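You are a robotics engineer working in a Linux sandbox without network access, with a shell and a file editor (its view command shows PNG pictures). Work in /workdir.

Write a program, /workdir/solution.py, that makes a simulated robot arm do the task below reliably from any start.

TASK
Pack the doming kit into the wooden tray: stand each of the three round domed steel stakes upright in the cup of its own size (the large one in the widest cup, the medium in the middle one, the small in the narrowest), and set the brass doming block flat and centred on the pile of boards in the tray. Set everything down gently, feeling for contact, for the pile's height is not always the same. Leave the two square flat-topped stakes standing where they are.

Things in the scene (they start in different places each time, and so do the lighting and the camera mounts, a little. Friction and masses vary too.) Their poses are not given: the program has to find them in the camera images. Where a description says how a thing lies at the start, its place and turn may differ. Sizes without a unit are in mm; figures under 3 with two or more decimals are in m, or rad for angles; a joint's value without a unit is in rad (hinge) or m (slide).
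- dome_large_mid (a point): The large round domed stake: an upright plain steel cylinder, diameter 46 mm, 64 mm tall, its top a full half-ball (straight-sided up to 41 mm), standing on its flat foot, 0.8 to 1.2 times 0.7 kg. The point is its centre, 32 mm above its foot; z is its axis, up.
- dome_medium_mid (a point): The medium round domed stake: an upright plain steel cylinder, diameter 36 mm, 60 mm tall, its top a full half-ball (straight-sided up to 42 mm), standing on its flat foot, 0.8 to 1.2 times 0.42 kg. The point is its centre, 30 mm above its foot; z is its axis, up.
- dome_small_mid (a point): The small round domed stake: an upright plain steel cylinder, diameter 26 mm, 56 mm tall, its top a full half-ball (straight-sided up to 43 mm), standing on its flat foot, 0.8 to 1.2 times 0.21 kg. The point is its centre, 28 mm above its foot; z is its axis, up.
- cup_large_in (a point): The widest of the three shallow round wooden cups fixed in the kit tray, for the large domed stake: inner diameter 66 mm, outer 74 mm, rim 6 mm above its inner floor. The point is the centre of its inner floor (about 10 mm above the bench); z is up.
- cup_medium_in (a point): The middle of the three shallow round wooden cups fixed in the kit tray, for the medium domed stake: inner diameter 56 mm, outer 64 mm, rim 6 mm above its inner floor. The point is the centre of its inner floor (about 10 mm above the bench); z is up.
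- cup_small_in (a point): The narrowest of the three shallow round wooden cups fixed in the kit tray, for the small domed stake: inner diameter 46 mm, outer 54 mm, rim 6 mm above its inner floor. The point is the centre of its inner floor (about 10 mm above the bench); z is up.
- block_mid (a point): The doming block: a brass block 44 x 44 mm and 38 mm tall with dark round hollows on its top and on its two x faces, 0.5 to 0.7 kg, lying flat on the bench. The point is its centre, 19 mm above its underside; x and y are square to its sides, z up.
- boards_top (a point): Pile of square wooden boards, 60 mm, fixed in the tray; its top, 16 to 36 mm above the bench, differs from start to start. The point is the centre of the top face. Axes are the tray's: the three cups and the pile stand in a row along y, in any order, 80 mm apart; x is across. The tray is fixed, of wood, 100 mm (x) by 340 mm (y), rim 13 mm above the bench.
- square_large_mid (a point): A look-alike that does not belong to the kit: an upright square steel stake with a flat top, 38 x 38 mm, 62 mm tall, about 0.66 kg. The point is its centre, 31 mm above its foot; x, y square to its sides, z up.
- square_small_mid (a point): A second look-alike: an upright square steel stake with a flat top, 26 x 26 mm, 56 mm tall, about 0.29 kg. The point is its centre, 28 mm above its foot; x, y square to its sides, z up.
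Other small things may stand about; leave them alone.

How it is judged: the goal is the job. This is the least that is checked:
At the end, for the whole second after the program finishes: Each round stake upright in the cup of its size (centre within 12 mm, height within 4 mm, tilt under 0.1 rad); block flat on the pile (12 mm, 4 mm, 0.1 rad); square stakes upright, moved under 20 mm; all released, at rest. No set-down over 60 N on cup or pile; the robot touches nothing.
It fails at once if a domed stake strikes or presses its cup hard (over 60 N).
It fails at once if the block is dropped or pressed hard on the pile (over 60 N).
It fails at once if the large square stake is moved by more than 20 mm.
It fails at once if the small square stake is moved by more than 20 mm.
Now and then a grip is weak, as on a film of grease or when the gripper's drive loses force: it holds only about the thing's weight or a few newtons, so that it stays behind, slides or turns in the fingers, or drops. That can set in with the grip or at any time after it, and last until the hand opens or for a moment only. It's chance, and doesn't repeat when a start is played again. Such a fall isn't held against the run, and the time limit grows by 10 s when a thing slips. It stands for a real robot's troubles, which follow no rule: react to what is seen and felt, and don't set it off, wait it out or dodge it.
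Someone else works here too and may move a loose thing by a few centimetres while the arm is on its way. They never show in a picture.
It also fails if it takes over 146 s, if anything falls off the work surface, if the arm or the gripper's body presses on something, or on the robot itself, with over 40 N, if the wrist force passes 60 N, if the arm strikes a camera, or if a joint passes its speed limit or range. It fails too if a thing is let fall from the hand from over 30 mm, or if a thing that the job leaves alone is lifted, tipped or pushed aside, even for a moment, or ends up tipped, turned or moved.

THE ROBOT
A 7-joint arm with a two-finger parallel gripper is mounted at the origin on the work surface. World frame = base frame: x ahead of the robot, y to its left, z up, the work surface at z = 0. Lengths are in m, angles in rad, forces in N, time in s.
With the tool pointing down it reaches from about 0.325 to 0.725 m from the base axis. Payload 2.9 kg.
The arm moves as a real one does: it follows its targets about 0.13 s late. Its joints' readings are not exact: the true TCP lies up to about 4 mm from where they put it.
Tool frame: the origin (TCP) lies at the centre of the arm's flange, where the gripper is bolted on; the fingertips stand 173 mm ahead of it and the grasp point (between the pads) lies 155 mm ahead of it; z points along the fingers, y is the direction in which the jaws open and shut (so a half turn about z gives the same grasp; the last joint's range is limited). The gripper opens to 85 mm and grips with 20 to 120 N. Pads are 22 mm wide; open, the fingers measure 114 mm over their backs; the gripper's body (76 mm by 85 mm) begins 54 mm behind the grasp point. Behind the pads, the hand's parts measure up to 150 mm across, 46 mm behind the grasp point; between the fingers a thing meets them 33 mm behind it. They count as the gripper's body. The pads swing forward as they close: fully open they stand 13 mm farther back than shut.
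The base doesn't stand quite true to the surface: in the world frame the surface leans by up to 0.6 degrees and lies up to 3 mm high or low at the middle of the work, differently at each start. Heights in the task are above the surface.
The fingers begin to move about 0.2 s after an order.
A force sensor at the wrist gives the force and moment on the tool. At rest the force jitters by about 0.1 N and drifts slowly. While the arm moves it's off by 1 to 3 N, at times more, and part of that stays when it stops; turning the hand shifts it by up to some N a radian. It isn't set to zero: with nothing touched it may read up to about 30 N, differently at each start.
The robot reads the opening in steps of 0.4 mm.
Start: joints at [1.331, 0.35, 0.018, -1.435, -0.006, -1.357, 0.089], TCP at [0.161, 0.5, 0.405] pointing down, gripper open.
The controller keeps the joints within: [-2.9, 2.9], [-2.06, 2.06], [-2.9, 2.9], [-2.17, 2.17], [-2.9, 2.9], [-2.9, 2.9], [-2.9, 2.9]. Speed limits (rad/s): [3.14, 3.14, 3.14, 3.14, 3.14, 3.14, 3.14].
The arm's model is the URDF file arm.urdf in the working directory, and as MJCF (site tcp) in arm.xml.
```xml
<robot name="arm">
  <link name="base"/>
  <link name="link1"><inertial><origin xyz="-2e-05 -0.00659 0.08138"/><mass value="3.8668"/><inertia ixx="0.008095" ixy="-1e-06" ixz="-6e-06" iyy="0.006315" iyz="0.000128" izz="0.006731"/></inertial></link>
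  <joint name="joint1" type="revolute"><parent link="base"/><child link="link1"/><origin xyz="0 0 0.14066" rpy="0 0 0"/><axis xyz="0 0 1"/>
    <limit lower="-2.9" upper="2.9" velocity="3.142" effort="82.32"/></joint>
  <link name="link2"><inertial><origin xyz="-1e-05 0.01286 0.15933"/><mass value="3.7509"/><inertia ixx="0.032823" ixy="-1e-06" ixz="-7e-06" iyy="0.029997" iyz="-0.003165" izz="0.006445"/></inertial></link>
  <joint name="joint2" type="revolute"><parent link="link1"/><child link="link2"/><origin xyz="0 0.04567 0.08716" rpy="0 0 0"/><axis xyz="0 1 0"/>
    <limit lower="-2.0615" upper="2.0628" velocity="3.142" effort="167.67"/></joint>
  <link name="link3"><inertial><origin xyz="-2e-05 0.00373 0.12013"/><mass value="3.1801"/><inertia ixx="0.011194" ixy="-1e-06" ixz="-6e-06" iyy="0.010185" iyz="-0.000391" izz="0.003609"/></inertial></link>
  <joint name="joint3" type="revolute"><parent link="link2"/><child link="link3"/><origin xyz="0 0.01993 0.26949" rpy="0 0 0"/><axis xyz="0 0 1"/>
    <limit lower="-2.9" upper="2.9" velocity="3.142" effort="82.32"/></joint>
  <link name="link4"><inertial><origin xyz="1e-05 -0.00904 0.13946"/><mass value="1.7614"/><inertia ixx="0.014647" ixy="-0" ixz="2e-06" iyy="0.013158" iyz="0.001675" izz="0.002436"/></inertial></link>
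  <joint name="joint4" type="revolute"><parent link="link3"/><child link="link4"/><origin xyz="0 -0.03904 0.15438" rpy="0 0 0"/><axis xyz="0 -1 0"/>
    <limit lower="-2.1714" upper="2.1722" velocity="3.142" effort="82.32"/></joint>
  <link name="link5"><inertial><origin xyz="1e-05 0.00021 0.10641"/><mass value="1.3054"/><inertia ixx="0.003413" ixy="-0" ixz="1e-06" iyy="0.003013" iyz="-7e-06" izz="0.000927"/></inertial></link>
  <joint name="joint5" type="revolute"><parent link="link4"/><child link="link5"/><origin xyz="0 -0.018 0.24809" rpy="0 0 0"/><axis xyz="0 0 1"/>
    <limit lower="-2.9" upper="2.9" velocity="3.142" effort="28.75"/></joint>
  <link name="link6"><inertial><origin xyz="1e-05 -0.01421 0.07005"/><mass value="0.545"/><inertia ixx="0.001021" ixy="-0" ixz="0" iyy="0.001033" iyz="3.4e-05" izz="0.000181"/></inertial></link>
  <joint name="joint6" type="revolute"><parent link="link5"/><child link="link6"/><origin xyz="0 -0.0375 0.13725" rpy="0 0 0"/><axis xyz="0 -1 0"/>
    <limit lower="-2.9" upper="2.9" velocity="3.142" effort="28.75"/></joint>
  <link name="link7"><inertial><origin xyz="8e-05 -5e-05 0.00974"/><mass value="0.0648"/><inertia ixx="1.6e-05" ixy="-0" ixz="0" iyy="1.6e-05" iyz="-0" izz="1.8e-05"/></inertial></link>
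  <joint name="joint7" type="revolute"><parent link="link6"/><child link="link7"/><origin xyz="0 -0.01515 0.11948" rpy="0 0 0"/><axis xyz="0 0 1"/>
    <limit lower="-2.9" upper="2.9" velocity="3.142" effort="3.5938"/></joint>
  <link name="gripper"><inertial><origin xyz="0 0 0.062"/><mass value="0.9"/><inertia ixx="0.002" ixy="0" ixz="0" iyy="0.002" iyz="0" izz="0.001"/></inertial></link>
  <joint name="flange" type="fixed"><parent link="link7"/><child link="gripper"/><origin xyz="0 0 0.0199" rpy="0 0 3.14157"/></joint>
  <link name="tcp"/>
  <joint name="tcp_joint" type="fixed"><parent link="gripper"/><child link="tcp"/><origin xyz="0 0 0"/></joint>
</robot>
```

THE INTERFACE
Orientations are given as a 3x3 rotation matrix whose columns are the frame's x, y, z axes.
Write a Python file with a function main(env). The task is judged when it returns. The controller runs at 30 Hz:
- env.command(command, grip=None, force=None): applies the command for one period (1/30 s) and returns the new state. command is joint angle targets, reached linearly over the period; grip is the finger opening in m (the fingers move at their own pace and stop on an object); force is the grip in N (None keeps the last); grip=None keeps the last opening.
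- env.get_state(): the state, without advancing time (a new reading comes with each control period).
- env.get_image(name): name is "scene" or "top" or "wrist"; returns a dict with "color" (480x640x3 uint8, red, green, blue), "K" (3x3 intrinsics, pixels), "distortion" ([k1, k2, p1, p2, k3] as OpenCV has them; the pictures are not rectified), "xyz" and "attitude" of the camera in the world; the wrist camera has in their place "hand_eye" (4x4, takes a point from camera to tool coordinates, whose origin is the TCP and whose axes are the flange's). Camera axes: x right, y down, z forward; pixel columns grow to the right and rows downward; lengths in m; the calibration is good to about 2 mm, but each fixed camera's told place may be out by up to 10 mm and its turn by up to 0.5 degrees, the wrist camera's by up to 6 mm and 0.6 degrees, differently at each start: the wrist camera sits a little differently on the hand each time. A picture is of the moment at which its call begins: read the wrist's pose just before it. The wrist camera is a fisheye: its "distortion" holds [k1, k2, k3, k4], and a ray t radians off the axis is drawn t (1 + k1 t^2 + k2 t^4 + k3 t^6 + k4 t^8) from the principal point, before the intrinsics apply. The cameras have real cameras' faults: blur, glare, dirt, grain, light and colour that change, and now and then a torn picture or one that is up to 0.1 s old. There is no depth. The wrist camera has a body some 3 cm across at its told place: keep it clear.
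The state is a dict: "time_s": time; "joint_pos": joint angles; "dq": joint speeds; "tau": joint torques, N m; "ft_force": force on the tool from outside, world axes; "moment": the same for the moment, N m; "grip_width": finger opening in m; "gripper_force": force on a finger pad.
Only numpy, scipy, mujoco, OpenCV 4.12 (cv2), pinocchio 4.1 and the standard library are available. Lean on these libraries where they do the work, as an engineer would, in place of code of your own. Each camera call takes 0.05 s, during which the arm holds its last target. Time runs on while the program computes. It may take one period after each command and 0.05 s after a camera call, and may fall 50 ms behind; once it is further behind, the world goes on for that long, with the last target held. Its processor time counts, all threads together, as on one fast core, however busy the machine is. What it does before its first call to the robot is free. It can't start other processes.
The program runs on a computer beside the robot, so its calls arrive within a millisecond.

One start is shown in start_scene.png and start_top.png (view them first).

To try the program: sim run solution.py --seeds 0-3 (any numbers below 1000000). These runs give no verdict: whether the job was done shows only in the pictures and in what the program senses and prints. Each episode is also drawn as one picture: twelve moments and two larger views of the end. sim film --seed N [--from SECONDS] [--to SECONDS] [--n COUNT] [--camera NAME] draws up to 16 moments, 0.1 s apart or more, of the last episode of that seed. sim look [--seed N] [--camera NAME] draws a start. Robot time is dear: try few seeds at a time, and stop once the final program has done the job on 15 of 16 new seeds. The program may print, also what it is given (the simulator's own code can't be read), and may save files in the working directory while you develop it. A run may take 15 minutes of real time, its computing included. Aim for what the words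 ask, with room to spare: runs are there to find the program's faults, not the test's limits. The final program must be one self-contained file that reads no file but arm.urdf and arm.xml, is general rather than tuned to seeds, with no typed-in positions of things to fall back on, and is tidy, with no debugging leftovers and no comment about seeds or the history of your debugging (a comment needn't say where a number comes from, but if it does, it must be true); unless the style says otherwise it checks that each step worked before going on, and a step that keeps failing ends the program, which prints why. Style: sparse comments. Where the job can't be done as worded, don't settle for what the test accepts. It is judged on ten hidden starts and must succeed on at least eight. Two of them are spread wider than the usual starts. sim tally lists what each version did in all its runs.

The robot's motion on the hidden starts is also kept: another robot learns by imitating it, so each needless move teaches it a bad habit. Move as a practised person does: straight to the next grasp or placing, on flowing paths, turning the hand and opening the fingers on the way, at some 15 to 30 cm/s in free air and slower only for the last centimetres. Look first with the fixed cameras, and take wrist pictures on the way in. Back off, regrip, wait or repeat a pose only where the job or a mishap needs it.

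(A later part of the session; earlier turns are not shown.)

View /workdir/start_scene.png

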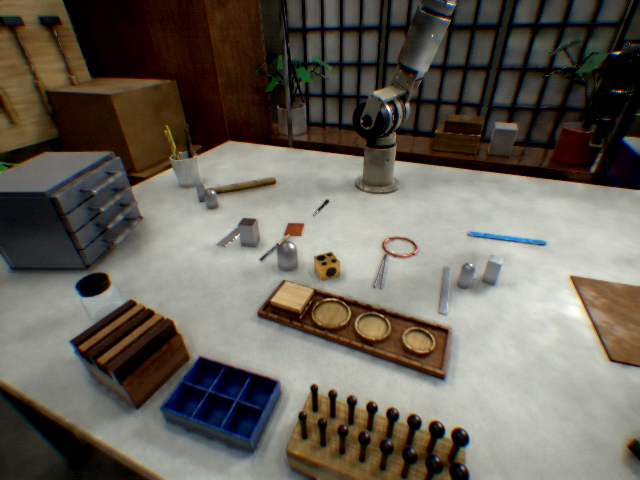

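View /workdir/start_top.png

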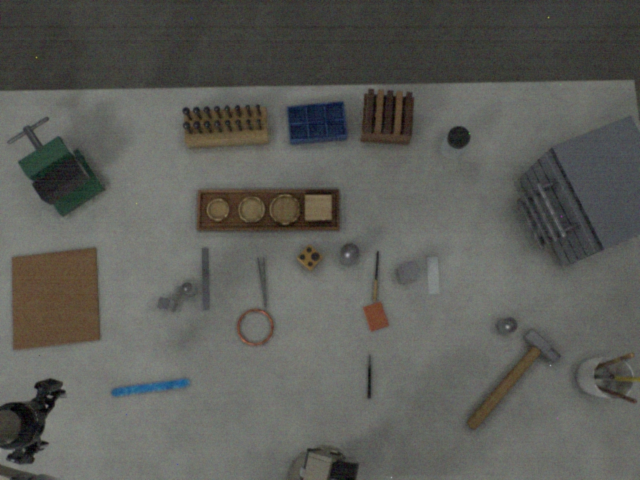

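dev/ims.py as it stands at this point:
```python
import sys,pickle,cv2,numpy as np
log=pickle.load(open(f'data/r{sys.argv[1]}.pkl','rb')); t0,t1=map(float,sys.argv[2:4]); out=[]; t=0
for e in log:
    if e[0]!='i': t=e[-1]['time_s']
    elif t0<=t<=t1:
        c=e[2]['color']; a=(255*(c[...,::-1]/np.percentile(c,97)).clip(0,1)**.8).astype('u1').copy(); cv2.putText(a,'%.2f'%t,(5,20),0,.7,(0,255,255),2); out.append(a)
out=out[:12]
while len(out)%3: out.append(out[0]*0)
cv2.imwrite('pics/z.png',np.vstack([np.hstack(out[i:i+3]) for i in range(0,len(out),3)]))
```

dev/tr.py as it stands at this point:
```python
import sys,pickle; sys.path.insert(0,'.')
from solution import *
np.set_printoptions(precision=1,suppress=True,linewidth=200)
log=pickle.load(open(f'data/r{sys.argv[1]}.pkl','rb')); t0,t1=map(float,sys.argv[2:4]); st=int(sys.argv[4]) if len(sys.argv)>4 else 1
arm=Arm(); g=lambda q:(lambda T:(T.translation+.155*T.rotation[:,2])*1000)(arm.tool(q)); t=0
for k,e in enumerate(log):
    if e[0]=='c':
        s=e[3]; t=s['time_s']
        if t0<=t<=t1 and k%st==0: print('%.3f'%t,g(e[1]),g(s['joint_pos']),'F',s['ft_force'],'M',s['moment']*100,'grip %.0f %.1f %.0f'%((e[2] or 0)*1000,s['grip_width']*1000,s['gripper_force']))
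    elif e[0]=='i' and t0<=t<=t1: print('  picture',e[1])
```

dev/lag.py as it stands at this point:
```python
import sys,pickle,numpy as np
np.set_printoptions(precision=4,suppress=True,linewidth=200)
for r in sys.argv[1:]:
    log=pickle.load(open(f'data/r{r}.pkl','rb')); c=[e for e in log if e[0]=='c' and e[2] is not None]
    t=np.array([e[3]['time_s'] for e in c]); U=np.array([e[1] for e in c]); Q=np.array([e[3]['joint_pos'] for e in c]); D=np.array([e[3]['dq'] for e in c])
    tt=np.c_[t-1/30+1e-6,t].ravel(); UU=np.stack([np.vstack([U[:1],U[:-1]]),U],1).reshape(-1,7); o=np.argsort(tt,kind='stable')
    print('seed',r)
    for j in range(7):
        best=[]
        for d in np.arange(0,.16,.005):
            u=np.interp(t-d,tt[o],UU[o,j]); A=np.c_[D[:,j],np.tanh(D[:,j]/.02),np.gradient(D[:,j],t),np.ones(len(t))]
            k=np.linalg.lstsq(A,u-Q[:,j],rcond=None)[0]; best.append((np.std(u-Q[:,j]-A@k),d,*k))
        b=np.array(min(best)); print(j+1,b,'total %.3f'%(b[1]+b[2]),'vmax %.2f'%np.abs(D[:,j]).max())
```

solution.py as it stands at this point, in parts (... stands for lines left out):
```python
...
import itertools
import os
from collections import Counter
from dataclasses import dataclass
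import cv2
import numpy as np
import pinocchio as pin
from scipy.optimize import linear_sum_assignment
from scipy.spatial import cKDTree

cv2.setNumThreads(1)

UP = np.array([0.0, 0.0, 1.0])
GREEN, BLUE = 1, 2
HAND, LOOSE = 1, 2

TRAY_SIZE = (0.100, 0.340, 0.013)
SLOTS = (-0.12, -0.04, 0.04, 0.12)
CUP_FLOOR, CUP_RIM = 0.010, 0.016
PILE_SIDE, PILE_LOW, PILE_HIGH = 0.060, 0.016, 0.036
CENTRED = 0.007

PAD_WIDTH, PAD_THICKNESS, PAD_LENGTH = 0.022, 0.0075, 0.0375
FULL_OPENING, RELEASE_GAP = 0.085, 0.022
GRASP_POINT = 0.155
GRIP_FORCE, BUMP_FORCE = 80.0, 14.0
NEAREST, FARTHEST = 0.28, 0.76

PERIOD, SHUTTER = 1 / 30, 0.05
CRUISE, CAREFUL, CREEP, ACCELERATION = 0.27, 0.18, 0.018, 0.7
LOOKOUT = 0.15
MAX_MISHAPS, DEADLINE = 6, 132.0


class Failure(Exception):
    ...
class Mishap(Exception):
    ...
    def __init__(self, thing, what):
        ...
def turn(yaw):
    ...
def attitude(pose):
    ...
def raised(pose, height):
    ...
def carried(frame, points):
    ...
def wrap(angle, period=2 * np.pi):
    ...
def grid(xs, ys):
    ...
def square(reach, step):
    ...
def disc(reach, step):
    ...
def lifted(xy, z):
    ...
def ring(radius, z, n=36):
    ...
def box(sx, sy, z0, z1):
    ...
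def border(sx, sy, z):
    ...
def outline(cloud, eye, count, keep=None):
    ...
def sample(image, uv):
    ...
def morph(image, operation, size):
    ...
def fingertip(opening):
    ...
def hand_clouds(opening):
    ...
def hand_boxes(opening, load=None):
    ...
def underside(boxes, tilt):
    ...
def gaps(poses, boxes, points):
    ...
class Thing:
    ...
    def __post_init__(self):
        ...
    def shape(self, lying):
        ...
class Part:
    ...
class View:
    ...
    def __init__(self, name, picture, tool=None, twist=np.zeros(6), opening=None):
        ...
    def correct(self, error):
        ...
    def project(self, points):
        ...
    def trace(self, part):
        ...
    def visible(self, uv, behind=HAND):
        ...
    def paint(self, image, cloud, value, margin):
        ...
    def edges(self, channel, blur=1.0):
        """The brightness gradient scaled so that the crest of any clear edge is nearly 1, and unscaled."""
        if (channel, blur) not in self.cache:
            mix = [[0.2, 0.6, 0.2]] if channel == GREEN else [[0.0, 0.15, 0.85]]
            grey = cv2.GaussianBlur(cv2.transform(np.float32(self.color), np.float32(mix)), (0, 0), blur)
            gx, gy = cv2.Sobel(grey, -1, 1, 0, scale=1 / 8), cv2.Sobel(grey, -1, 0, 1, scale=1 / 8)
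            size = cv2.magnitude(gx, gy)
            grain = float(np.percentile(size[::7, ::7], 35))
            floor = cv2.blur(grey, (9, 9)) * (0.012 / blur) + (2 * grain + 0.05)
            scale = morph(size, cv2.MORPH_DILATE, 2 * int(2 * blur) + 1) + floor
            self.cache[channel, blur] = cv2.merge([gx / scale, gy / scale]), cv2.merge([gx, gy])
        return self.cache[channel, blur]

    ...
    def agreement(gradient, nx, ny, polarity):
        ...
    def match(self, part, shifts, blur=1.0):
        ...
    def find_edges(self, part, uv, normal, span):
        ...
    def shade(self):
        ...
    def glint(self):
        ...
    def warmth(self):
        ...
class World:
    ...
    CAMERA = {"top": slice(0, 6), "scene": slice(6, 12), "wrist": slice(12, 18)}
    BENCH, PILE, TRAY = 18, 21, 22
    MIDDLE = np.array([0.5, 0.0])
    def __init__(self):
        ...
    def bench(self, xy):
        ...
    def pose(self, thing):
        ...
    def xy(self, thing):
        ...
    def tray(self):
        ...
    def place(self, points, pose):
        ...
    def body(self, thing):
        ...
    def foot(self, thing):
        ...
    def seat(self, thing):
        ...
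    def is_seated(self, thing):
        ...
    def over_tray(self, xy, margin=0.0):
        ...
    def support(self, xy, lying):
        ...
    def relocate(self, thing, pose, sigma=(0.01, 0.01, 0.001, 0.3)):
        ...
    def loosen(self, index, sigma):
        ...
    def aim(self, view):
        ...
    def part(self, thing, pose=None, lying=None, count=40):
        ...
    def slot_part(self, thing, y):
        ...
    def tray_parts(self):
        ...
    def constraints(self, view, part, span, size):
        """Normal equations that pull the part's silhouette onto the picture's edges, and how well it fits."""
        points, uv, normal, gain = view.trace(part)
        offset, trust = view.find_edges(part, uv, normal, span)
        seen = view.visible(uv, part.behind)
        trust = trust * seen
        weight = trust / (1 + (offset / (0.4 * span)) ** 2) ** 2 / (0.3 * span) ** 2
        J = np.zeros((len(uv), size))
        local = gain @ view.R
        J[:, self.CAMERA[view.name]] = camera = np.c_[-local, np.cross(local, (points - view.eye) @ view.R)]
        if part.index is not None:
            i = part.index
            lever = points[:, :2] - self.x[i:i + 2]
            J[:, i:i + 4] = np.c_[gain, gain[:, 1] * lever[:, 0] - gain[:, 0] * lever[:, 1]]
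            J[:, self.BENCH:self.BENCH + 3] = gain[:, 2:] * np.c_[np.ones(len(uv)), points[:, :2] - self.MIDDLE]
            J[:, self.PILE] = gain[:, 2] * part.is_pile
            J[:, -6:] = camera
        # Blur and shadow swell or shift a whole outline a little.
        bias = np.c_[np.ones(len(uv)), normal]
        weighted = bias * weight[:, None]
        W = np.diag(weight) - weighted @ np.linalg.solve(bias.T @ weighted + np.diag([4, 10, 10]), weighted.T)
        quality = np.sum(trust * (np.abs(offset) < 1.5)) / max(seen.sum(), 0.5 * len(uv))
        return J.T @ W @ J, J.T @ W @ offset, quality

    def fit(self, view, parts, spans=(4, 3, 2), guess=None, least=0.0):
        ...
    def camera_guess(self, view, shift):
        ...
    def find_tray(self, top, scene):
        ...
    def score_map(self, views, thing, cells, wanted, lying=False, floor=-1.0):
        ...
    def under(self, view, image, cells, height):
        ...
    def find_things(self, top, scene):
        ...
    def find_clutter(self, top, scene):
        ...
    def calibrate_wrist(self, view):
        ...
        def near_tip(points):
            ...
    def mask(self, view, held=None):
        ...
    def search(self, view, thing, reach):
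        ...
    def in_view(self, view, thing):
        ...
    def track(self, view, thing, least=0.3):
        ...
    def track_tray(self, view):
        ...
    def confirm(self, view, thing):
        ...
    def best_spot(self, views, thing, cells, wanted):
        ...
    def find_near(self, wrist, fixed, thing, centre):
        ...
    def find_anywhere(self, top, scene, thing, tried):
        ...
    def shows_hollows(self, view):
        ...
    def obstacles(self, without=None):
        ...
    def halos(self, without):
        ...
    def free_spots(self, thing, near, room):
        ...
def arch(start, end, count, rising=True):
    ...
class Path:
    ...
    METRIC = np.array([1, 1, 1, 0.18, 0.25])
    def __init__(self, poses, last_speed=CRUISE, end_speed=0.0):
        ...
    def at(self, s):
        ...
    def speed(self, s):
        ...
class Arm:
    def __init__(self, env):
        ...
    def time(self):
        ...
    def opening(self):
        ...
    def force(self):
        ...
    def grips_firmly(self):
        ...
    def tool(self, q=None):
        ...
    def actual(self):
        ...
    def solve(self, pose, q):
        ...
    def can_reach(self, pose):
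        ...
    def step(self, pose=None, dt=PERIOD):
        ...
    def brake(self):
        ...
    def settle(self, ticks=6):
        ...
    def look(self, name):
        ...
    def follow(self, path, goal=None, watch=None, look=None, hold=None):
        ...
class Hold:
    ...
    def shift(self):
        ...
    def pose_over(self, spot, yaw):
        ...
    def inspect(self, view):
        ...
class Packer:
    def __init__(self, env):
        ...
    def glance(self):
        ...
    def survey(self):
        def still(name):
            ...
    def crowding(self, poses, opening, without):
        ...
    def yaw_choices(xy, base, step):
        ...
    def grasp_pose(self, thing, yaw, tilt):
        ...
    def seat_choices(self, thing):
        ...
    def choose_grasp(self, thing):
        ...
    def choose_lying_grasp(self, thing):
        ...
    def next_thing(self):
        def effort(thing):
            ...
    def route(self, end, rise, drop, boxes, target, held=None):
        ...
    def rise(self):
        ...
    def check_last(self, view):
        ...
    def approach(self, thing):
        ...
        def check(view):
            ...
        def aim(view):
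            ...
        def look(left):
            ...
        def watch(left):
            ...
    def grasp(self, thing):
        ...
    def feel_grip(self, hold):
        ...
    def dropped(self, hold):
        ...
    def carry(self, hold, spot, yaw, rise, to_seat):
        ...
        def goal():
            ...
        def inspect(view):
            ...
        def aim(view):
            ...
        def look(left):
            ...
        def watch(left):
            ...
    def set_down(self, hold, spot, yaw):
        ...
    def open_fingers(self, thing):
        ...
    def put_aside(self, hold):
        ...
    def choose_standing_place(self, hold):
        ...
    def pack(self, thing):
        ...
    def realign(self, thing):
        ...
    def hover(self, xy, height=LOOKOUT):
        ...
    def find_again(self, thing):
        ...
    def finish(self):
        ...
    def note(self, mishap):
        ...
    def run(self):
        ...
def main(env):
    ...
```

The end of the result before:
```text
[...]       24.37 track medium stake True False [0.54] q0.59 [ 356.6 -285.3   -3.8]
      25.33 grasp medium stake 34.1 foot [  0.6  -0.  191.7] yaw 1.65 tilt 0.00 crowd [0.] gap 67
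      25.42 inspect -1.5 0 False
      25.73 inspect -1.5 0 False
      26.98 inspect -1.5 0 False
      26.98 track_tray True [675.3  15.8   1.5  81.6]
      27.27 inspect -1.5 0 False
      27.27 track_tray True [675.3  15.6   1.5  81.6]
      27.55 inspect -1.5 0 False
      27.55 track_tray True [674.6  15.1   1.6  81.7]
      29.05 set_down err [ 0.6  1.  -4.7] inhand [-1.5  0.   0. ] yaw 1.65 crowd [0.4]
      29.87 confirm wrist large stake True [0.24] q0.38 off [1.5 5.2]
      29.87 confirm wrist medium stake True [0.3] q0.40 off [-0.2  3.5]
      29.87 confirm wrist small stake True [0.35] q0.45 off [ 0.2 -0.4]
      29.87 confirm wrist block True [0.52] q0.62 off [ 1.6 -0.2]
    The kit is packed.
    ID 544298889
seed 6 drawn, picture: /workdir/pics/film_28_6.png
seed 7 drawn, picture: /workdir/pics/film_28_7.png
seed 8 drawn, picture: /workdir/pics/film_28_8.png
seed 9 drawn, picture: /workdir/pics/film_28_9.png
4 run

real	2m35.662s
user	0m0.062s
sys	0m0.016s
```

```bash
cd /workdir; python dev/ims.py 6 5.3 12; python dev/tr.py 6 51 52 | cut -c1-140
```

View /workdir/pics/z.png

```text
Traceback (most recent call last):
  File "/workdir/dev/tr.py", line 5, in <module>
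    arm=Arm(); g=lambda q:(lambda T:(T.translation+.155*T.rotation[:,2])*1000)(arm.tool(q)); t=0
TypeError: Arm.__init__() missing 1 required positional argument: 'env'
```

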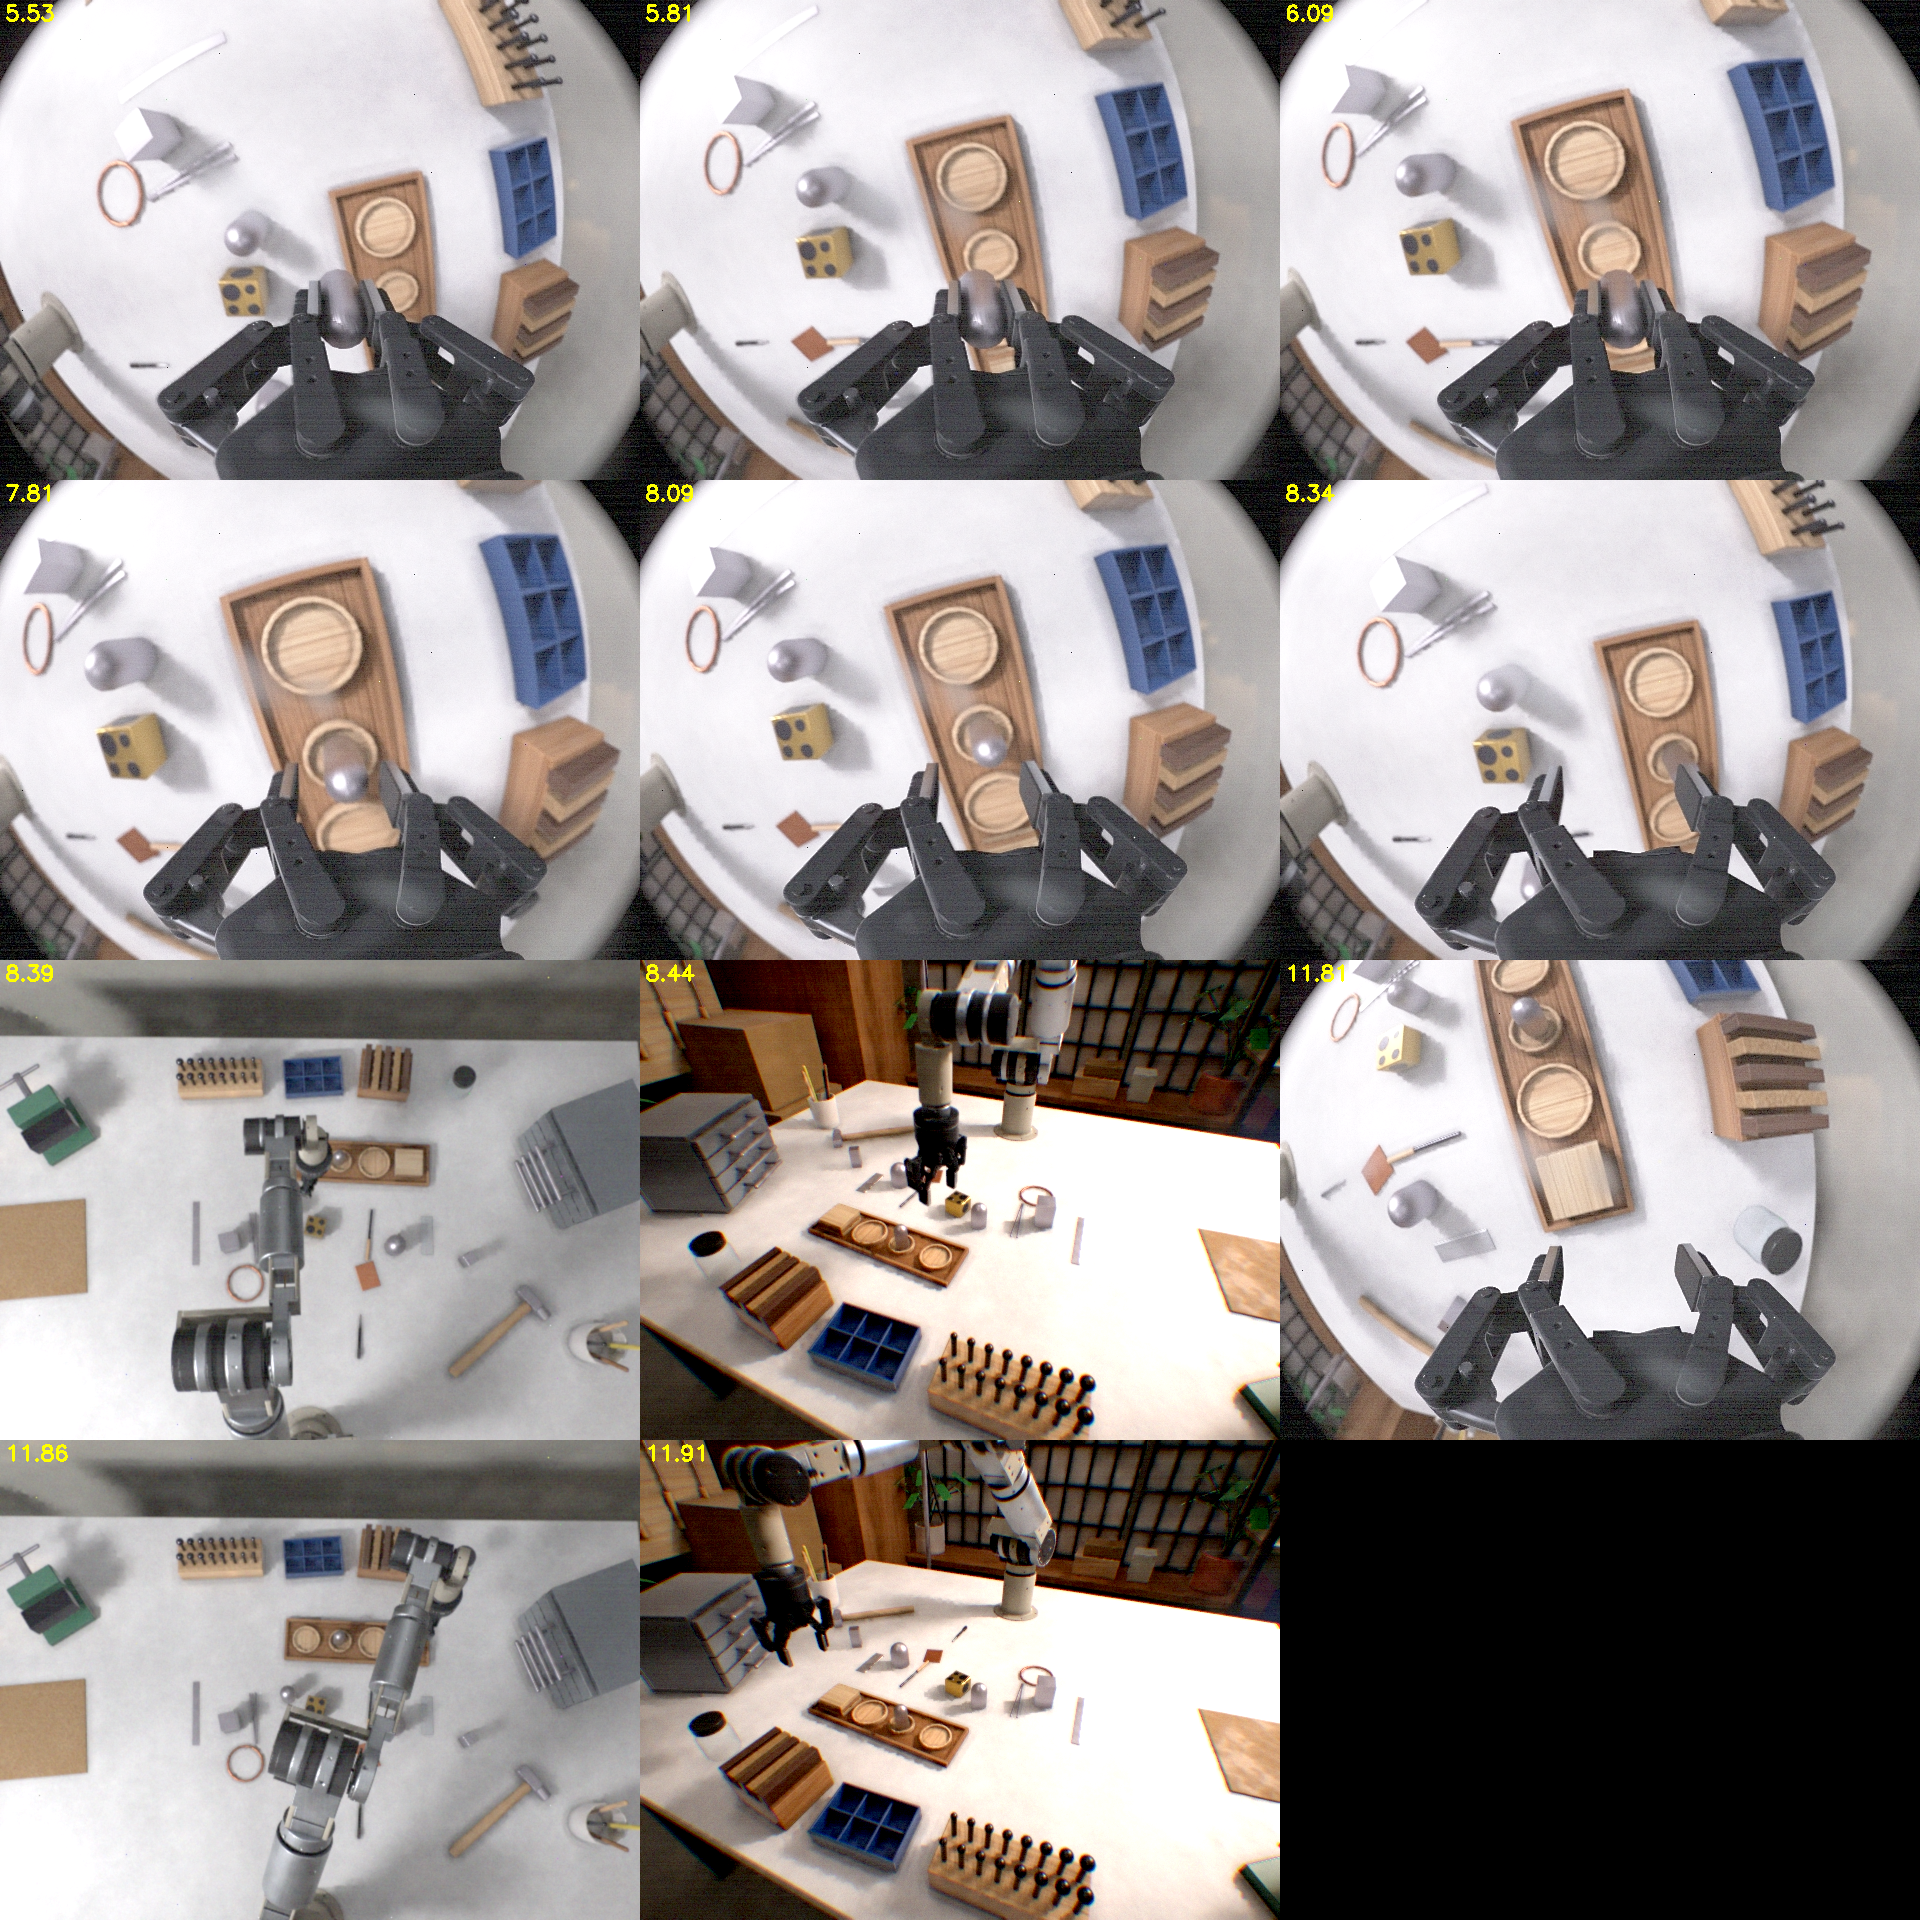

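```bash
cd /workdir; sed -i "s/^arm=Arm(); /arm=Arm(type('E',(),{'get_state':lambda s:log[0][1]})()); /" dev/tr.py; python dev/tr.py 6 51.1 52 | cut -c1-140
cat > dev/rp.py <<'E'
# replay: per picture, the tray as measured by that picture alone (camera calibration held at the start's)
import sys,pickle,copy; sys.path.insert(0,'.')
from solution import *
np.set_printoptions(precision=1,suppress=True,linewidth=200)
class Env:
    def __init__(s,r):
        s.log=pickle.load(open(f'data/r{r}.pkl','rb')); s.ims=[]
        for e in s.log:
            if e[0]=='i': s.ims.append((e[1],e[2],st))
            else: st=e[-1]
        s.k=0
    def get_state(s): return s.ims[min(s.k,len(s.ims)-1)][2]
    def get_image(s,n): s.k+=1; assert s.ims[s.k-1][0]==n; return s.ims[s.k-1][1]
def views(env,arm):
    while env.k<len(env.ims):
        n,_,st=env.ims[env.k]; yield arm.look(n),st
if __name__=='__main__':
  for r in sys.argv[1:]:
    env=Env(r); p=Packer(env); p.survey(); w=p.world; x0=w.x.copy(); print('seed',r,'tray',w.tray*1000,'bench',w.x[18:21]*1000,'he',w.x[12:18]*1000,'q0',(env.log[0][1]['joint_pos']-[1.331, 0.35, 0.018, -1.435, -0.006, -1.357, 0.089])*1000)
    for v,st in views(env,p.arm):
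        if v.name!='wrist' or st['time_s']>30: continue
        G=v.tool.translation+.155*v.tool.rotation[:,2]
        if not w.over_tray(G[:2],.08): continue
        w.x=x0.copy(); w.P=np.eye(len(x0))*1e-12; i=np.arange(22,26); w.P[i,i]=[1e-4,1e-4,1e-4,1e-3]; tw=v.twist; v.twist=tw*0
        w.mask(v); v.paint(v.hidden,carried(v.tool,box(.045,.045,.14,.19)),1,3)
        sh=np.vstack([lifted(disc(.016,.002),z) for z in(-.006,-.003,0,.003,.006)]); sc=sum(v.match(q,sh) for q in w.tray_parts())
        ok=w.fit(v,w.tray_parts,(4,3,2,2),guess=(22,sh[sc.argmax()]),least=.35)
        print('%.2f'%st['time_s'],ok,'G',(G*1000).round(),'v',(v.R@tw[:3]*1000).round(),'d',(w.tray-x0[22:26])*1000,'sd',np.sqrt(np.diag(w.P))[22:25]*1000)
E
OMP_NUM_THREADS=1 python dev/rp.py 6 8 9
```

```text
51.117 [ 670.3 -226.8   43. ] [ 671.2 -227.3   49.9] F [-9.7 24.6  2.9] M [64.6 19.8 42.2] grip 56 55.8 0
51.150 [ 670.3 -226.6   41.8] [ 671.  -227.3   48.2] F [-9.6 24.5  2.7] M [64.5 19.9 42.4] grip 56 55.8 0
51.183 [ 670.3 -226.4   41. ] [ 670.7 -227.4   46.6] F [-8.6 25.8 21.6] M [90.4 32.7 41.9] grip 56 55.8 13
51.217 [ 670.7 -227.4   46.6] [ 670.8 -227.4   46.7] F [-11.1  25.6  11. ] M [93.7 58.2 38.1] grip 56 55.8 4
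51.250 [ 670.7 -227.4   46.6] [ 670.9 -227.3   46.7] F [-10.9  23.9  12.2] M [62.2 74.8 42. ] grip 56 55.8 5
51.283 [ 670.7 -227.4   46.6] [ 670.9 -227.1   46.7] F [-11.4  24.5  16.4] M [70.3 98.9 41.1] grip 0 55.8 7
51.317 [ 670.7 -227.4   46.6] [ 670.9 -227.2   46.7] F [-11.   25.1  13.8] M [81.3 77.2 41.4] grip 0 55.8 6
51.350 [ 670.7 -227.4   46.6] [ 670.9 -227.4   46.7] F [-10.6  25.6  12.2] M [94.  61.1 38.6] grip 0 55.8 5
51.383 [ 670.7 -227.4   46.6] [ 670.9 -227.3   46.7] F [-10.7  24.6  14. ] M [77.1 75.6 40.8] grip 0 55.8 6
51.417 [ 670.7 -227.4   46.6] [ 670.9 -227.3   46.7] F [-10.9  25.   14. ] M [77.  78.5 41.4] grip 0 55.8 6
51.450 [ 670.7 -227.4   46.6] [ 670.9 -227.3   46.7] F [-10.5  25.2  13.5] M [84.2 68.7 39.7] grip 0 55.8 5
51.483 [ 670.7 -227.4   46.6] [ 669.4 -227.3   47.2] F [-19.3  27.3  20.7] M [118.7 250.6  33.1] grip 0 52.7 9
51.517 [ 670.7 -227.4   46.6] [ 667.3 -227.3   47.7] F [-26.7  31.8  35.1] M [209.5 429.2  20. ] grip 0 47.9 16
51.550 [ 670.7 -227.4   46.6] [ 665.1 -227.3   48.2] F [-33.1  36.3  42.2] M [295.  572.7  10.1] grip 0 43.2 20
51.583 [ 670.7 -227.4   46.6] [ 662.9 -227.3   48.7] F [-39.2  39.4  47.5] M [359.5 703.8   1.5] grip 0 38.0 22
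51.617 [ 670.7 -227.4   46.6] [ 660.7 -227.2   49.1] F [-46.4  43.   51.2] M [430.  839.2  -5.8] grip 0 33.3 24
seed 6 tray [ 634.2 -105.5    0.1  -34.3] bench [ 0.1 -3.4 -0.5] he [-2.6 -2.6  3.7  1.9 -1.3  0.2] q0 [ 4.1 -0.2  4.4  0.2  0.3  0.5  1.8]
5.53 True G [576.  25. 150.] v [ 151. -221.  -28.] d [-4.   2.8 -4.4  1.4] sd [1.1 1.  1.8]
5.81 True G [616. -41. 135.] v [ 126. -209.  -87.] d [-5.1  3.6 -3.1 -8.8] sd [0.9 0.8 1.6]
6.09 True G [634. -62. 106.] v [  34.   17. -138.] d [-4.6  4.5 -2.7 -5.2] sd [0.9 0.8 1.4]
7.81 True G [630. -58.  63.] v [ 14.  -6. 201.] d [-4.   4.2 -0.5 -2.5] sd [0.9 0.8 1.2]
8.09 True G [623. -54. 110.] v [-131.  115.  125.] d [-4.3  4.7 -1.   1. ] sd [0.9 0.8 1.3]
8.34 True G [581.  -7. 127.] v [-118.   97.   30.] d [-4.3  4.4 -1.5  2.1] sd [0.9 0.9 1.3]
11.81 True G [ 654. -250.  151.] v [ 4. 11. -2.] d [-3.3  4.6  1.1  0. ] sd [0.8 0.9 1. ]
seed 8 tray [623.5 139.    0.3  82.1] bench [ 0.8  2.4 -0.9] he [ 1.1 -2.4  0.4  1.3  0.3 -0.5] q0 [-0.1 -0.2  4.3  0.2 -0.1  0.9  1.6]
5.09 True G [549. 122. 137.] v [ 159. -209.  -15.] d [-7.5  5.2 -6.2 -5.8] sd [0.8 0.8 1. ]
5.38 True G [596.  58. 125.] v [ 157. -215.  -80.] d [-7.   6.  -5.8 -6.1] sd [0.8 0.8 0.9]
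5.66 True G [625.  23.  94.] v [  44.  -21. -145.] d [-7.1  7.1 -4.5 -4.6] sd [0.8 0.8 0.9]
7.28 True G [623.  24.  65.] v [ 13.  -0. 199.] d [-7.6  7.7 -2.3  0.4] sd [0.8 0.8 0.9]
7.56 True G [616.  27. 111.] v [-155.   50.  123.] d [-8.   7.8 -2.7  4.8] sd [0.8 0.8 1. ]
7.84 True G [552.  54. 127.] v [-245.  130.   -7.] d [-9.1  7.4 -2.3  8.6] sd [0.8 0.8 0.9]
8.12 True G [492.  82. 111.] v [-123.   40.  -96.] d [-8.8  6.2 -3.2  6.1] sd [0.8 0.8 0.9]
9.91 True G [502.  94.  93.] v [200. 122. 113.] d [ -8.    6.4  -2.4 -14.8] sd [0.8 0.8 0.9]
10.19 True G [559. 145. 103.] v [205. 182. -18.] d [ -8.8   6.8  -2.6 -10.9] sd [0.8 0.8 1.1]
10.47 True G [604. 180.  83.] v [  58.   78. -116.] d [-9.   6.4 -4.8 -3.7] sd [0.8 0.8 1.2]
12.22 True G [609. 187.  67.] v [  7.   4. 199.] d [-8.9  6.2 -4.4 -0.1] sd [0.8 0.8 1.1]
13.54 True G [536. -38. 134.] v [ -31. -258.  -68.] d [-6.   4.5 -4.8 -5.5] sd [0.8 0.8 1. ]
13.82 True G [519. -91. 107.] v [ -22. -126. -144.] d [-5.5  5.1 -5.  -3.3] sd [0.8 0.9 1. ]
14.88 True G [516. -88.  33.] v [-3. -1.  0.] d [-6.3  5.5 -2.7  0.7] sd [0.8 0.8 0.9]
15.19 True G [511. -88.  50.] v [ 13.  -1. 181.] d [-6.3  5.7 -1.7  0.7] sd [0.8 0.8 0.9]
16.38 True G [576. 153. 136.] v [ 24. 266. -16.] d [-8.1  6.7 -3.4  0.5] sd [0.8 0.8 0.9]
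16.66 True G [593. 222. 125.] v [ 20. 250. -72.] d [-8.5  6.3 -3.4  2.1] sd [0.9 0.8 1.2]
16.94 False G [602. 265.  94.] v [  19.   22. -159.] d [0. 0. 0. 0.] sd [10. 10. 10.]
18.73 True G [602. 262.  62.] v [ 14.   7. 204.] d [-9.7 10.6  6.3 -1.4] sd [1.  0.9 1.9]
19.01 False G [602. 256. 105.] v [ -48. -142.  131.] d [0. 0. 0. 0.] sd [10. 10. 10.]
24.36 True G [549. -30. 128.] v [ 98. 234. -15.] d [-7.   7.5 -1.2 -2.5] sd [0.9 0.8 1.1]
24.64 True G [583.  38. 120.] v [ 99. 231. -43.] d [-7.4  8.2 -3.1 -4. ] sd [0.8 0.8 1. ]
24.93 True G [610.  99. 100.] v [  29.  136. -103.] d [-8.3  7.5 -3.6 -1. ] sd [0.8 0.8 0.9]
27.14 True G [617. 100. 116.] v [ 1.  1. 44.] d [-8.3  6.9 -3.8 -0.3] sd [0.8 0.8 1.1]
seed 9 tray [676.3  15.6  -0.5  82.7] bench [-1.2 -2.2 -0.9] he [-3.1 -0.8  1.   0.6 -1.3  0.6] q0 [ 4.  -0.2  4.3  0.3  0.3 -0.6  1.8]
5.02 True G [570. 158. 108.] v [ 177. -181.   37.] d [-1.  -2.9 -4.6 -8.5] sd [0.9 0.9 1.1]
5.30 True G [625. 101. 108.] v [ 185. -190.  -42.] d [-1.1 -1.6 -4.1 -6.3] sd [0.8 0.8 1. ]
5.58 True G [667.  58.  84.] v [  58.  -70. -129.] d [-1.2 -0.8 -3.  -2.5] sd [0.8 0.8 1.1]
7.07 True G [670.  54.  64.] v [ 17.  -3. 208.] d [-1.3 -0.7 -1.8 -2.5] sd [0.8 0.8 1.2]
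10.78 True G [568.  26. 126.] v [180. 202.  -1.] d [-0.7  0.5  0.1 -7.3] sd [0.8 0.8 0.9]
11.07 True G [618.  85. 118.] v [176. 196. -60.] d [-0.8  0.  -1.9 -5.7] sd [0.8 0.8 1. ]
11.35 True G [656. 136.  87.] v [  52.  105. -156.] d [-1.1 -1.9 -5.6 -1.9] sd [0.9 0.9 1.7]
13.20 True G [665. 128.  64.] v [  4.  21. 204.] d [-1.3 -1.9 -2.1 -1.4] sd [0.9 0.9 1.5]
16.58 True G [574. -30. 118.] v [ 157. -133.   -2.] d [-0.6 -0.2 -1.4 -9.5] sd [0.8 0.8 0.9]
16.87 True G [625. -72. 118.] v [ 56. -92.   7.] d [-0.5 -0.1 -1.4 -5.9] sd [0.8 0.8 1. ]
17.15 True G [619. -71. 111.] v [-130.  -40.  -52.] d [-1.3  0.4 -0.9  0.5] sd [0.8 0.8 1. ]
17.43 True G [580. -96.  84.] v [ -97.  -63. -160.] d [-1.1 -0.5 -1.4  1.7] sd [0.8 0.8 1. ]
19.18 False G [ 574. -100.   30.] v [ 1. -3. -1.] d [0. 0. 0. 0.] sd [10. 10. 10.]
19.90 False G [574. -99.  26.] v [-2. -1. -1.] d [0. 0. 0. 0.] sd [10. 10. 10.]
20.22 False G [567. -98.  40.] v [ 27.  -5. 189.] d [0. 0. 0. 0.] sd [10. 10. 10.]
20.50 True G [602. -99.  89.] v [215. -12. 119.] d [ -0.    0.    0.2 -15.1] sd [0.8 0.8 0.9]
20.78 True G [ 669. -101.   93.] v [148.  -6. -65.] d [-0.2  0.1 -1.  -8.6] sd [0.8 0.8 1. ]
22.63 True G [ 686. -104.   68.] v [  8.  -3. 185.] d [-0.6 -0.2  0.4 -6.9] sd [0.8 0.8 0.9]
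26.93 True G [ 576. -106.  133.] v [212. 168. -17.] d [ -0.9   0.6   1.1 -10.9] sd [0.9 0.9 1. ]
27.22 True G [635. -57. 123.] v [206. 165. -64.] d [ -0.8   0.7  -0.1 -10.1] sd [0.8 0.8 1. ]
27.50 True G [673. -20.  95.] v [  46.   30. -138.] d [-1.2  0.  -1.3 -2.3] sd [0.8 0.8 1.1]
29.82 True G [677. -26. 118.] v [ 0.  2. 46.] d [-1.   0.3 -0.8  0.8] sd [0.8 0.8 1.1]
```

```bash
cd /workdir; python - <<'E'
s=open('solution.py').read()
s=s.replace('''        weight = trust / (1 + (offset / (0.4 * span)) ** 2) ** 2 / (0.3 * span) ** 2
        J = np.zeros((len(uv), size))
        local = gain @ view.R
        J[:, self.CAMERA[view.name]] = camera = np.c_[-local, np.cross(local, (points - view.eye) @ view.R)]
''','''        J = np.zeros((len(uv), size))
        local = gain @ view.R
        J[:, self.CAMERA[view.name]] = camera = np.c_[-local, np.cross(local, (points - view.eye) @ view.R)]
        offset -= camera @ view.twist * (READOUT * (uv[:, 1] / len(view.color) - 0.5) + AGE)
        weight = trust / (1 + (offset / (0.4 * span)) ** 2) ** 2 / (0.3 * span) ** 2
''').replace("PERIOD, SHUTTER = 1 / 30, 0.05","READOUT, AGE = 0.0, 0.0\nPERIOD, SHUTTER = 1 / 30, 0.05")
s=s.replace("GREEN, BLUE = 1, 2","WARMTH, GREEN, BLUE = 0, 1, 2")
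s=s.replace('''            mix = [[0.2, 0.6, 0.2]] if channel == GREEN else [[0.0, 0.15, 0.85]]
            grey = cv2.GaussianBlur(cv2.transform(np.float32(self.color), np.float32(mix)), (0, 0), blur)
''','''            mix = [[0.0, 0.15, 0.85]] if channel == BLUE else [[0.2, 0.6, 0.2]]
            grey = 100 + 150 * self.warmth() if channel == WARMTH else cv2.transform(np.float32(self.color), np.float32(mix))
            grey = cv2.GaussianBlur(grey, (0, 0), blur)
''')
open('solution.py','w').write(s)
E
cat > dev/rs.py <<'E'
import sys; sys.path.insert(0,'dev')
from rp import *
import solution as S
D=[]
for r in (2,3,4,6,7,8,9):
    env=Env(r); p=Packer(env); p.survey(); w=p.world; x0=w.x.copy(); L=[]
    for v,st in views(env,p.arm):
        if v.name!='wrist' or st['time_s']>30: continue
        G=v.tool.translation+.155*v.tool.rotation[:,2]
        if not w.over_tray(G[:2],.08) or G[2]<.055: continue
        w.x=x0.copy(); w.mask(v); v.paint(v.hidden,carried(v.tool,box(.045,.045,.14,.19)),1,3)
        sh=np.vstack([lifted(disc(.016,.002),z) for z in(-.006,-.003,0,.003,.006)]); sc=sum(v.match(q,sh) for q in w.tray_parts())
        L.append((v,sh[sc.argmax()]))
    D.append((w,x0,L))
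import inspect,textwrap
src=textwrap.dedent(inspect.getsource(World.fit)).replace('0.03 ** 2','0'); exec(src,S.__dict__); World.fit=S.fit
for T,A in [(0,0),(.015,0),(.03,0),(-.015,0),(-.03,0),(.015,.005),(.015,-.005),(.03,.005),(.03,-.005),(.022,0)]:
    S.READOUT,S.AGE=T,A; E=[]
    for w,x0,L in D:
        X=[]
        for v,g in L:
            w.x=x0.copy(); w.P=np.eye(len(x0))*1e-12; i=np.arange(22,26); w.P[i,i]=[1e-4,1e-4,1e-4,1e-3]
            if w.fit(v,w.tray_parts,(4,3,2,2),guess=(22,g),least=.35): X.append(w.tray*1000)
        E.append(X-np.median(X,0))
    E=np.vstack(E); print(T,A,len(E),(np.percentile(np.abs(E),68,axis=0)).round(2).tolist(),'outliers',(np.abs(E[:,:2]).max(1)>4).sum())
E
cat > dev/cf.py <<'E'
import sys; sys.path.insert(0,'dev')
from rp import *
np.set_printoptions(precision=2)
for r in (6,7,8,9):
    env=Env(r); p=Packer(env); p.survey(); w=p.world; done=[]; held=None
    for v,st in views(env,p.arm):
        if st['time_s']>30: continue
        if v.name=='wrist':
            if st['gripper_force']>20: held=min(w.kit,key=lambda t:abs(t.width-st['grip_width']-(.0024 if t.domed else .0012)))
            elif held and (r!=9 or held.domed or st['time_s']>22): done.append(held); held=None
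            w.mask(v,held); w.loosen(22,.004); w.track_tray(v)
        if held: continue
        for t in done:
            s=w.seat(t); w.relocate(t,np.r_[s[:2],s[2]-w.bench(s[:2]),w.tray[3]]); w.aim(v)
            if not t.domed or not w.in_view(v,t) or (v.tool and np.linalg.norm(v.eye[:2]-s[:2])>.2): continue
            o=''
            for ch,pol in ((GREEN,0),(BLUE,-1),(WARMTH,1)):
                q=w.part(t); q.channel,q.polarity=ch,pol; sh=disc(.024,.002); sc=v.match(q,sh,v.coarse); near=np.linalg.norm(sh,axis=1)<.006
                o+=' | %.2f %.2f %3.0f'%(sc[near].max(),sc[np.linalg.norm(sh,axis=1)>.009].max(),np.linalg.norm(sh[sc.argmax()])*1000)
            top=s+(t.height-t.width/2)*UP
            print(r,'%5.2f'%st['time_s'],v.name[:3],t.name[:3],o,'warm %.2f'%sample(cv2.blur(v.warmth(),(5,5)),v.project(top[None,None]))[0,0],'glint %.2f'%sample(v.glint(),v.project(top[None,None]))[0,0])
E
export OMP_NUM_THREADS=1; python dev/rs.py & python dev/cf.py > cf.txt; wait; cat cf.txt
```

```text
0 0 106 [0.78, 0.84, 1.4, 4.7] outliers 1
0.015 0 109 [0.6, 0.64, 0.96, 2.13] outliers 1
0.03 0 103 [0.58, 0.67, 0.96, 2.53] outliers 2
-0.015 0 105 [1.05, 1.27, 2.17, 6.84] outliers 3
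-0.03 0 102 [1.12, 1.63, 2.82, 9.16] outliers 5
0.015 0.005 106 [0.93, 1.33, 1.06, 2.24] outliers 1
0.015 -0.005 101 [0.87, 0.79, 0.88, 2.02] outliers 2
0.03 0.005 107 [0.78, 0.8, 0.89, 2.45] outliers 1
0.03 -0.005 96 [0.81, 1.16, 1.25, 2.51] outliers 1
0.022 0 107 [0.5, 0.62, 0.83, 1.44] outliers 1
6  7.81 wri sma  | 0.27 0.27   8 | 0.22 0.25   8 | 0.46 0.16   3 warm -0.00 glint 0.05
6  8.09 wri sma  | 0.25 0.29   8 | 0.32 0.25   3 | 0.45 0.18   3 warm -0.01 glint 0.10
6  8.39 top sma  | 0.30 0.32  16 | 0.28 0.30   8 | 0.38 0.32   6 warm 0.02 glint 1.10
6  8.44 sce sma  | 0.24 0.20   4 | 0.05 0.16  24 | 0.18 0.18   6 warm 0.08 glint 0.81
6 11.81 wri sma  | 0.28 0.36  13 | 0.27 0.21   4 | 0.35 0.19   4 warm 0.01 glint 0.01
6 11.86 top sma  | 0.31 0.29   7 | 0.32 0.27   6 | 0.57 0.40   4 warm 0.02 glint 1.13
6 11.91 sce sma  | 0.21 0.22  16 | 0.05 0.12  12 | 0.17 0.19   8 warm 0.07 glint 0.90
6 16.25 top sma  | 0.33 0.34  18 | 0.27 0.29  18 | 0.54 0.49   6 warm 0.01 glint 1.17
6 16.30 sce sma  | 0.23 0.21   6 | 0.05 0.13  13 | 0.16 0.21  10 warm 0.03 glint 0.89
6 22.11 top sma  | 0.31 0.34  18 | 0.26 0.33   8 | 0.54 0.50   6 warm 0.02 glint 0.92
6 22.16 sce sma  | 0.14 0.21  25 | 0.10 0.13  23 | 0.21 0.23  24 warm 0.03 glint 1.07
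6 28.14 top sma  | 0.32 0.33  18 | 0.23 0.31   8 | 0.48 0.55   8 warm 0.02 glint 1.20
6 28.19 sce sma  | 0.17 0.21   8 | 0.03 0.12  13 | 0.16 0.21  10 warm 0.01 glint 0.86
7  7.46 wri med  | 0.32 0.31   0 | 0.27 0.28  14 | 0.49 0.17   2 warm -0.03 glint 0.10
7  8.18 wri med  | 0.28 0.34  12 | 0.28 0.34  15 | 0.45 0.42   7 warm -0.03 glint 0.12
7  8.46 wri med  | 0.29 0.28   4 | 0.25 0.24   4 | 0.39 0.22   2 warm -0.04 glint 0.14
7 12.14 wri med  | 0.27 0.28  18 | 0.20 0.18   4 | 0.37 0.15   4 warm -0.02 glint 0.00
7 12.14 wri lar  | 0.33 0.32   2 | 0.27 0.26   4 | 0.39 0.17   0 warm -0.03 glint 0.07
7 12.82 wri med  | 0.23 0.28  17 | 0.16 0.28  10 | 0.23 0.38   8 warm -0.02 glint 0.00
7 12.82 wri lar  | 0.44 0.37   3 | 0.21 0.30  21 | 0.35 0.28   7 warm -0.03 glint 0.15
7 13.11 wri med  | 0.20 0.31  11 | 0.10 0.24  22 | 0.08 0.28  11 warm -0.03 glint 0.09
7 17.54 wri med  | 0.41 0.33   2 | 0.33 0.34  10 | 0.63 0.25   2 warm -0.03 glint 0.11
7 25.38 wri med  | 0.33 0.31   2 | 0.20 0.26  16 | 0.45 0.26   4 warm -0.04 glint 0.51
7 25.38 wri sma  | 0.39 0.32   0 | 0.22 0.24   8 | 0.57 0.25   2 warm -0.03 glint 0.60
7 25.43 sce med  | 0.37 0.22   3 | 0.13 0.16  15 | 0.22 0.17   6 warm 0.22 glint 0.36
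7 25.43 sce lar  | 0.38 0.20   2 | 0.17 0.08   2 | 0.19 0.15   3 warm 0.22 glint 1.70
7 25.43 sce sma  | 0.33 0.26   4 | 0.12 0.20  15 | 0.13 0.11   7 warm 0.22 glint 1.15
8  7.28 wri med  | 0.34 0.33   4 | 0.23 0.26  13 | 0.45 0.19   3 warm -0.03 glint 0.02
8  7.56 wri med  | 0.44 0.32   2 | 0.35 0.30   2 | 0.59 0.22   2 warm -0.03 glint 0.06
8  7.84 wri med  | 0.46 0.35   2 | 0.32 0.27   4 | 0.43 0.27   3 warm -0.04 glint 0.14
8  8.12 wri med  | 0.48 0.26   3 | 0.26 0.21   3 | 0.31 0.25   6 warm -0.04 glint 0.27
8 12.22 wri lar  | 0.36 0.33   2 | 0.38 0.27   2 | 0.59 0.23   2 warm -0.04 glint 0.04
8 13.54 wri med  | 0.42 0.33   2 | 0.33 0.30   7 | 0.63 0.23   3 warm -0.05 glint 0.17
8 13.54 wri lar  | 0.27 0.24   0 | 0.25 0.17   3 | 0.42 0.25   0 warm -0.05 glint 0.07
8 13.82 wri med  | 0.35 0.30   2 | 0.32 0.22   3 | 0.42 0.33   2 warm -0.04 glint 0.09
8 18.73 wri sma  | 0.36 0.30   0 | 0.35 0.24   0 | 0.51 0.24   0 warm -0.05 glint 0.12
8 19.01 wri sma  | 0.36 0.31   0 | 0.35 0.26   0 | 0.49 0.26   0 warm -0.05 glint 0.26
8 27.14 wri med  | 0.38 0.25   3 | 0.27 0.21   3 | 0.33 0.31   2 warm -0.03 glint 0.12
8 27.14 wri lar  | 0.39 0.34   4 | 0.40 0.30   2 | 0.69 0.30   2 warm -0.05 glint 0.13
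8 27.14 wri sma  | 0.35 0.30   0 | 0.27 0.21   2 | 0.39 0.27   2 warm -0.04 glint 0.19
9  7.07 wri sma  | 0.46 0.28   2 | 0.31 0.19   2 | 0.62 0.22   2 warm -0.03 glint 0.02
9  7.88 wri sma  | 0.32 0.22   2 | 0.25 0.18   3 | 0.42 0.23   4 warm -0.04 glint 0.10
9  8.17 wri sma  | 0.32 0.21   2 | 0.19 0.14   2 | 0.34 0.21   0 warm -0.04 glint 0.09
9  8.45 wri sma  | 0.28 0.22   0 | 0.14 0.14   0 | 0.26 0.24   0 warm -0.04 glint 0.08
9  8.73 wri sma  | 0.22 0.23  12 | 0.11 0.18  12 | 0.18 0.16   4 warm -0.04 glint 0.11
9 13.20 wri lar  | 0.39 0.37   4 | 0.35 0.29   4 | 0.52 0.27   6 warm -0.04 glint 0.00
9 14.25 wri sma  | 0.23 0.20   2 | 0.14 0.13   4 | 0.39 0.24   3 warm -0.04 glint 0.51
9 14.25 wri lar  | 0.35 0.32   4 | 0.20 0.31  16 | 0.31 0.24   4 warm -0.05 glint 0.09
9 14.53 wri lar  | 0.28 0.28  12 | 0.18 0.28  15 | 0.34 0.31   7 warm -0.05 glint 0.04
9 22.63 wri sma  | 0.38 0.28   0 | 0.27 0.19   0 | 0.31 0.22   2 warm -0.04 glint 0.05
9 29.82 wri sma  | 0.37 0.26   0 | 0.35 0.25   0 | 0.59 0.13   0 warm -0.04 glint 0.10
9 29.82 wri lar  | 0.24 0.32  13 | 0.16 0.25  14 | 0.28 0.18   3 warm -0.02 glint 0.02
9 29.82 wri med  | 0.32 0.34  14 | 0.32 0.30   3 | 0.57 0.25   4 warm -0.04 glint 0.10
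```

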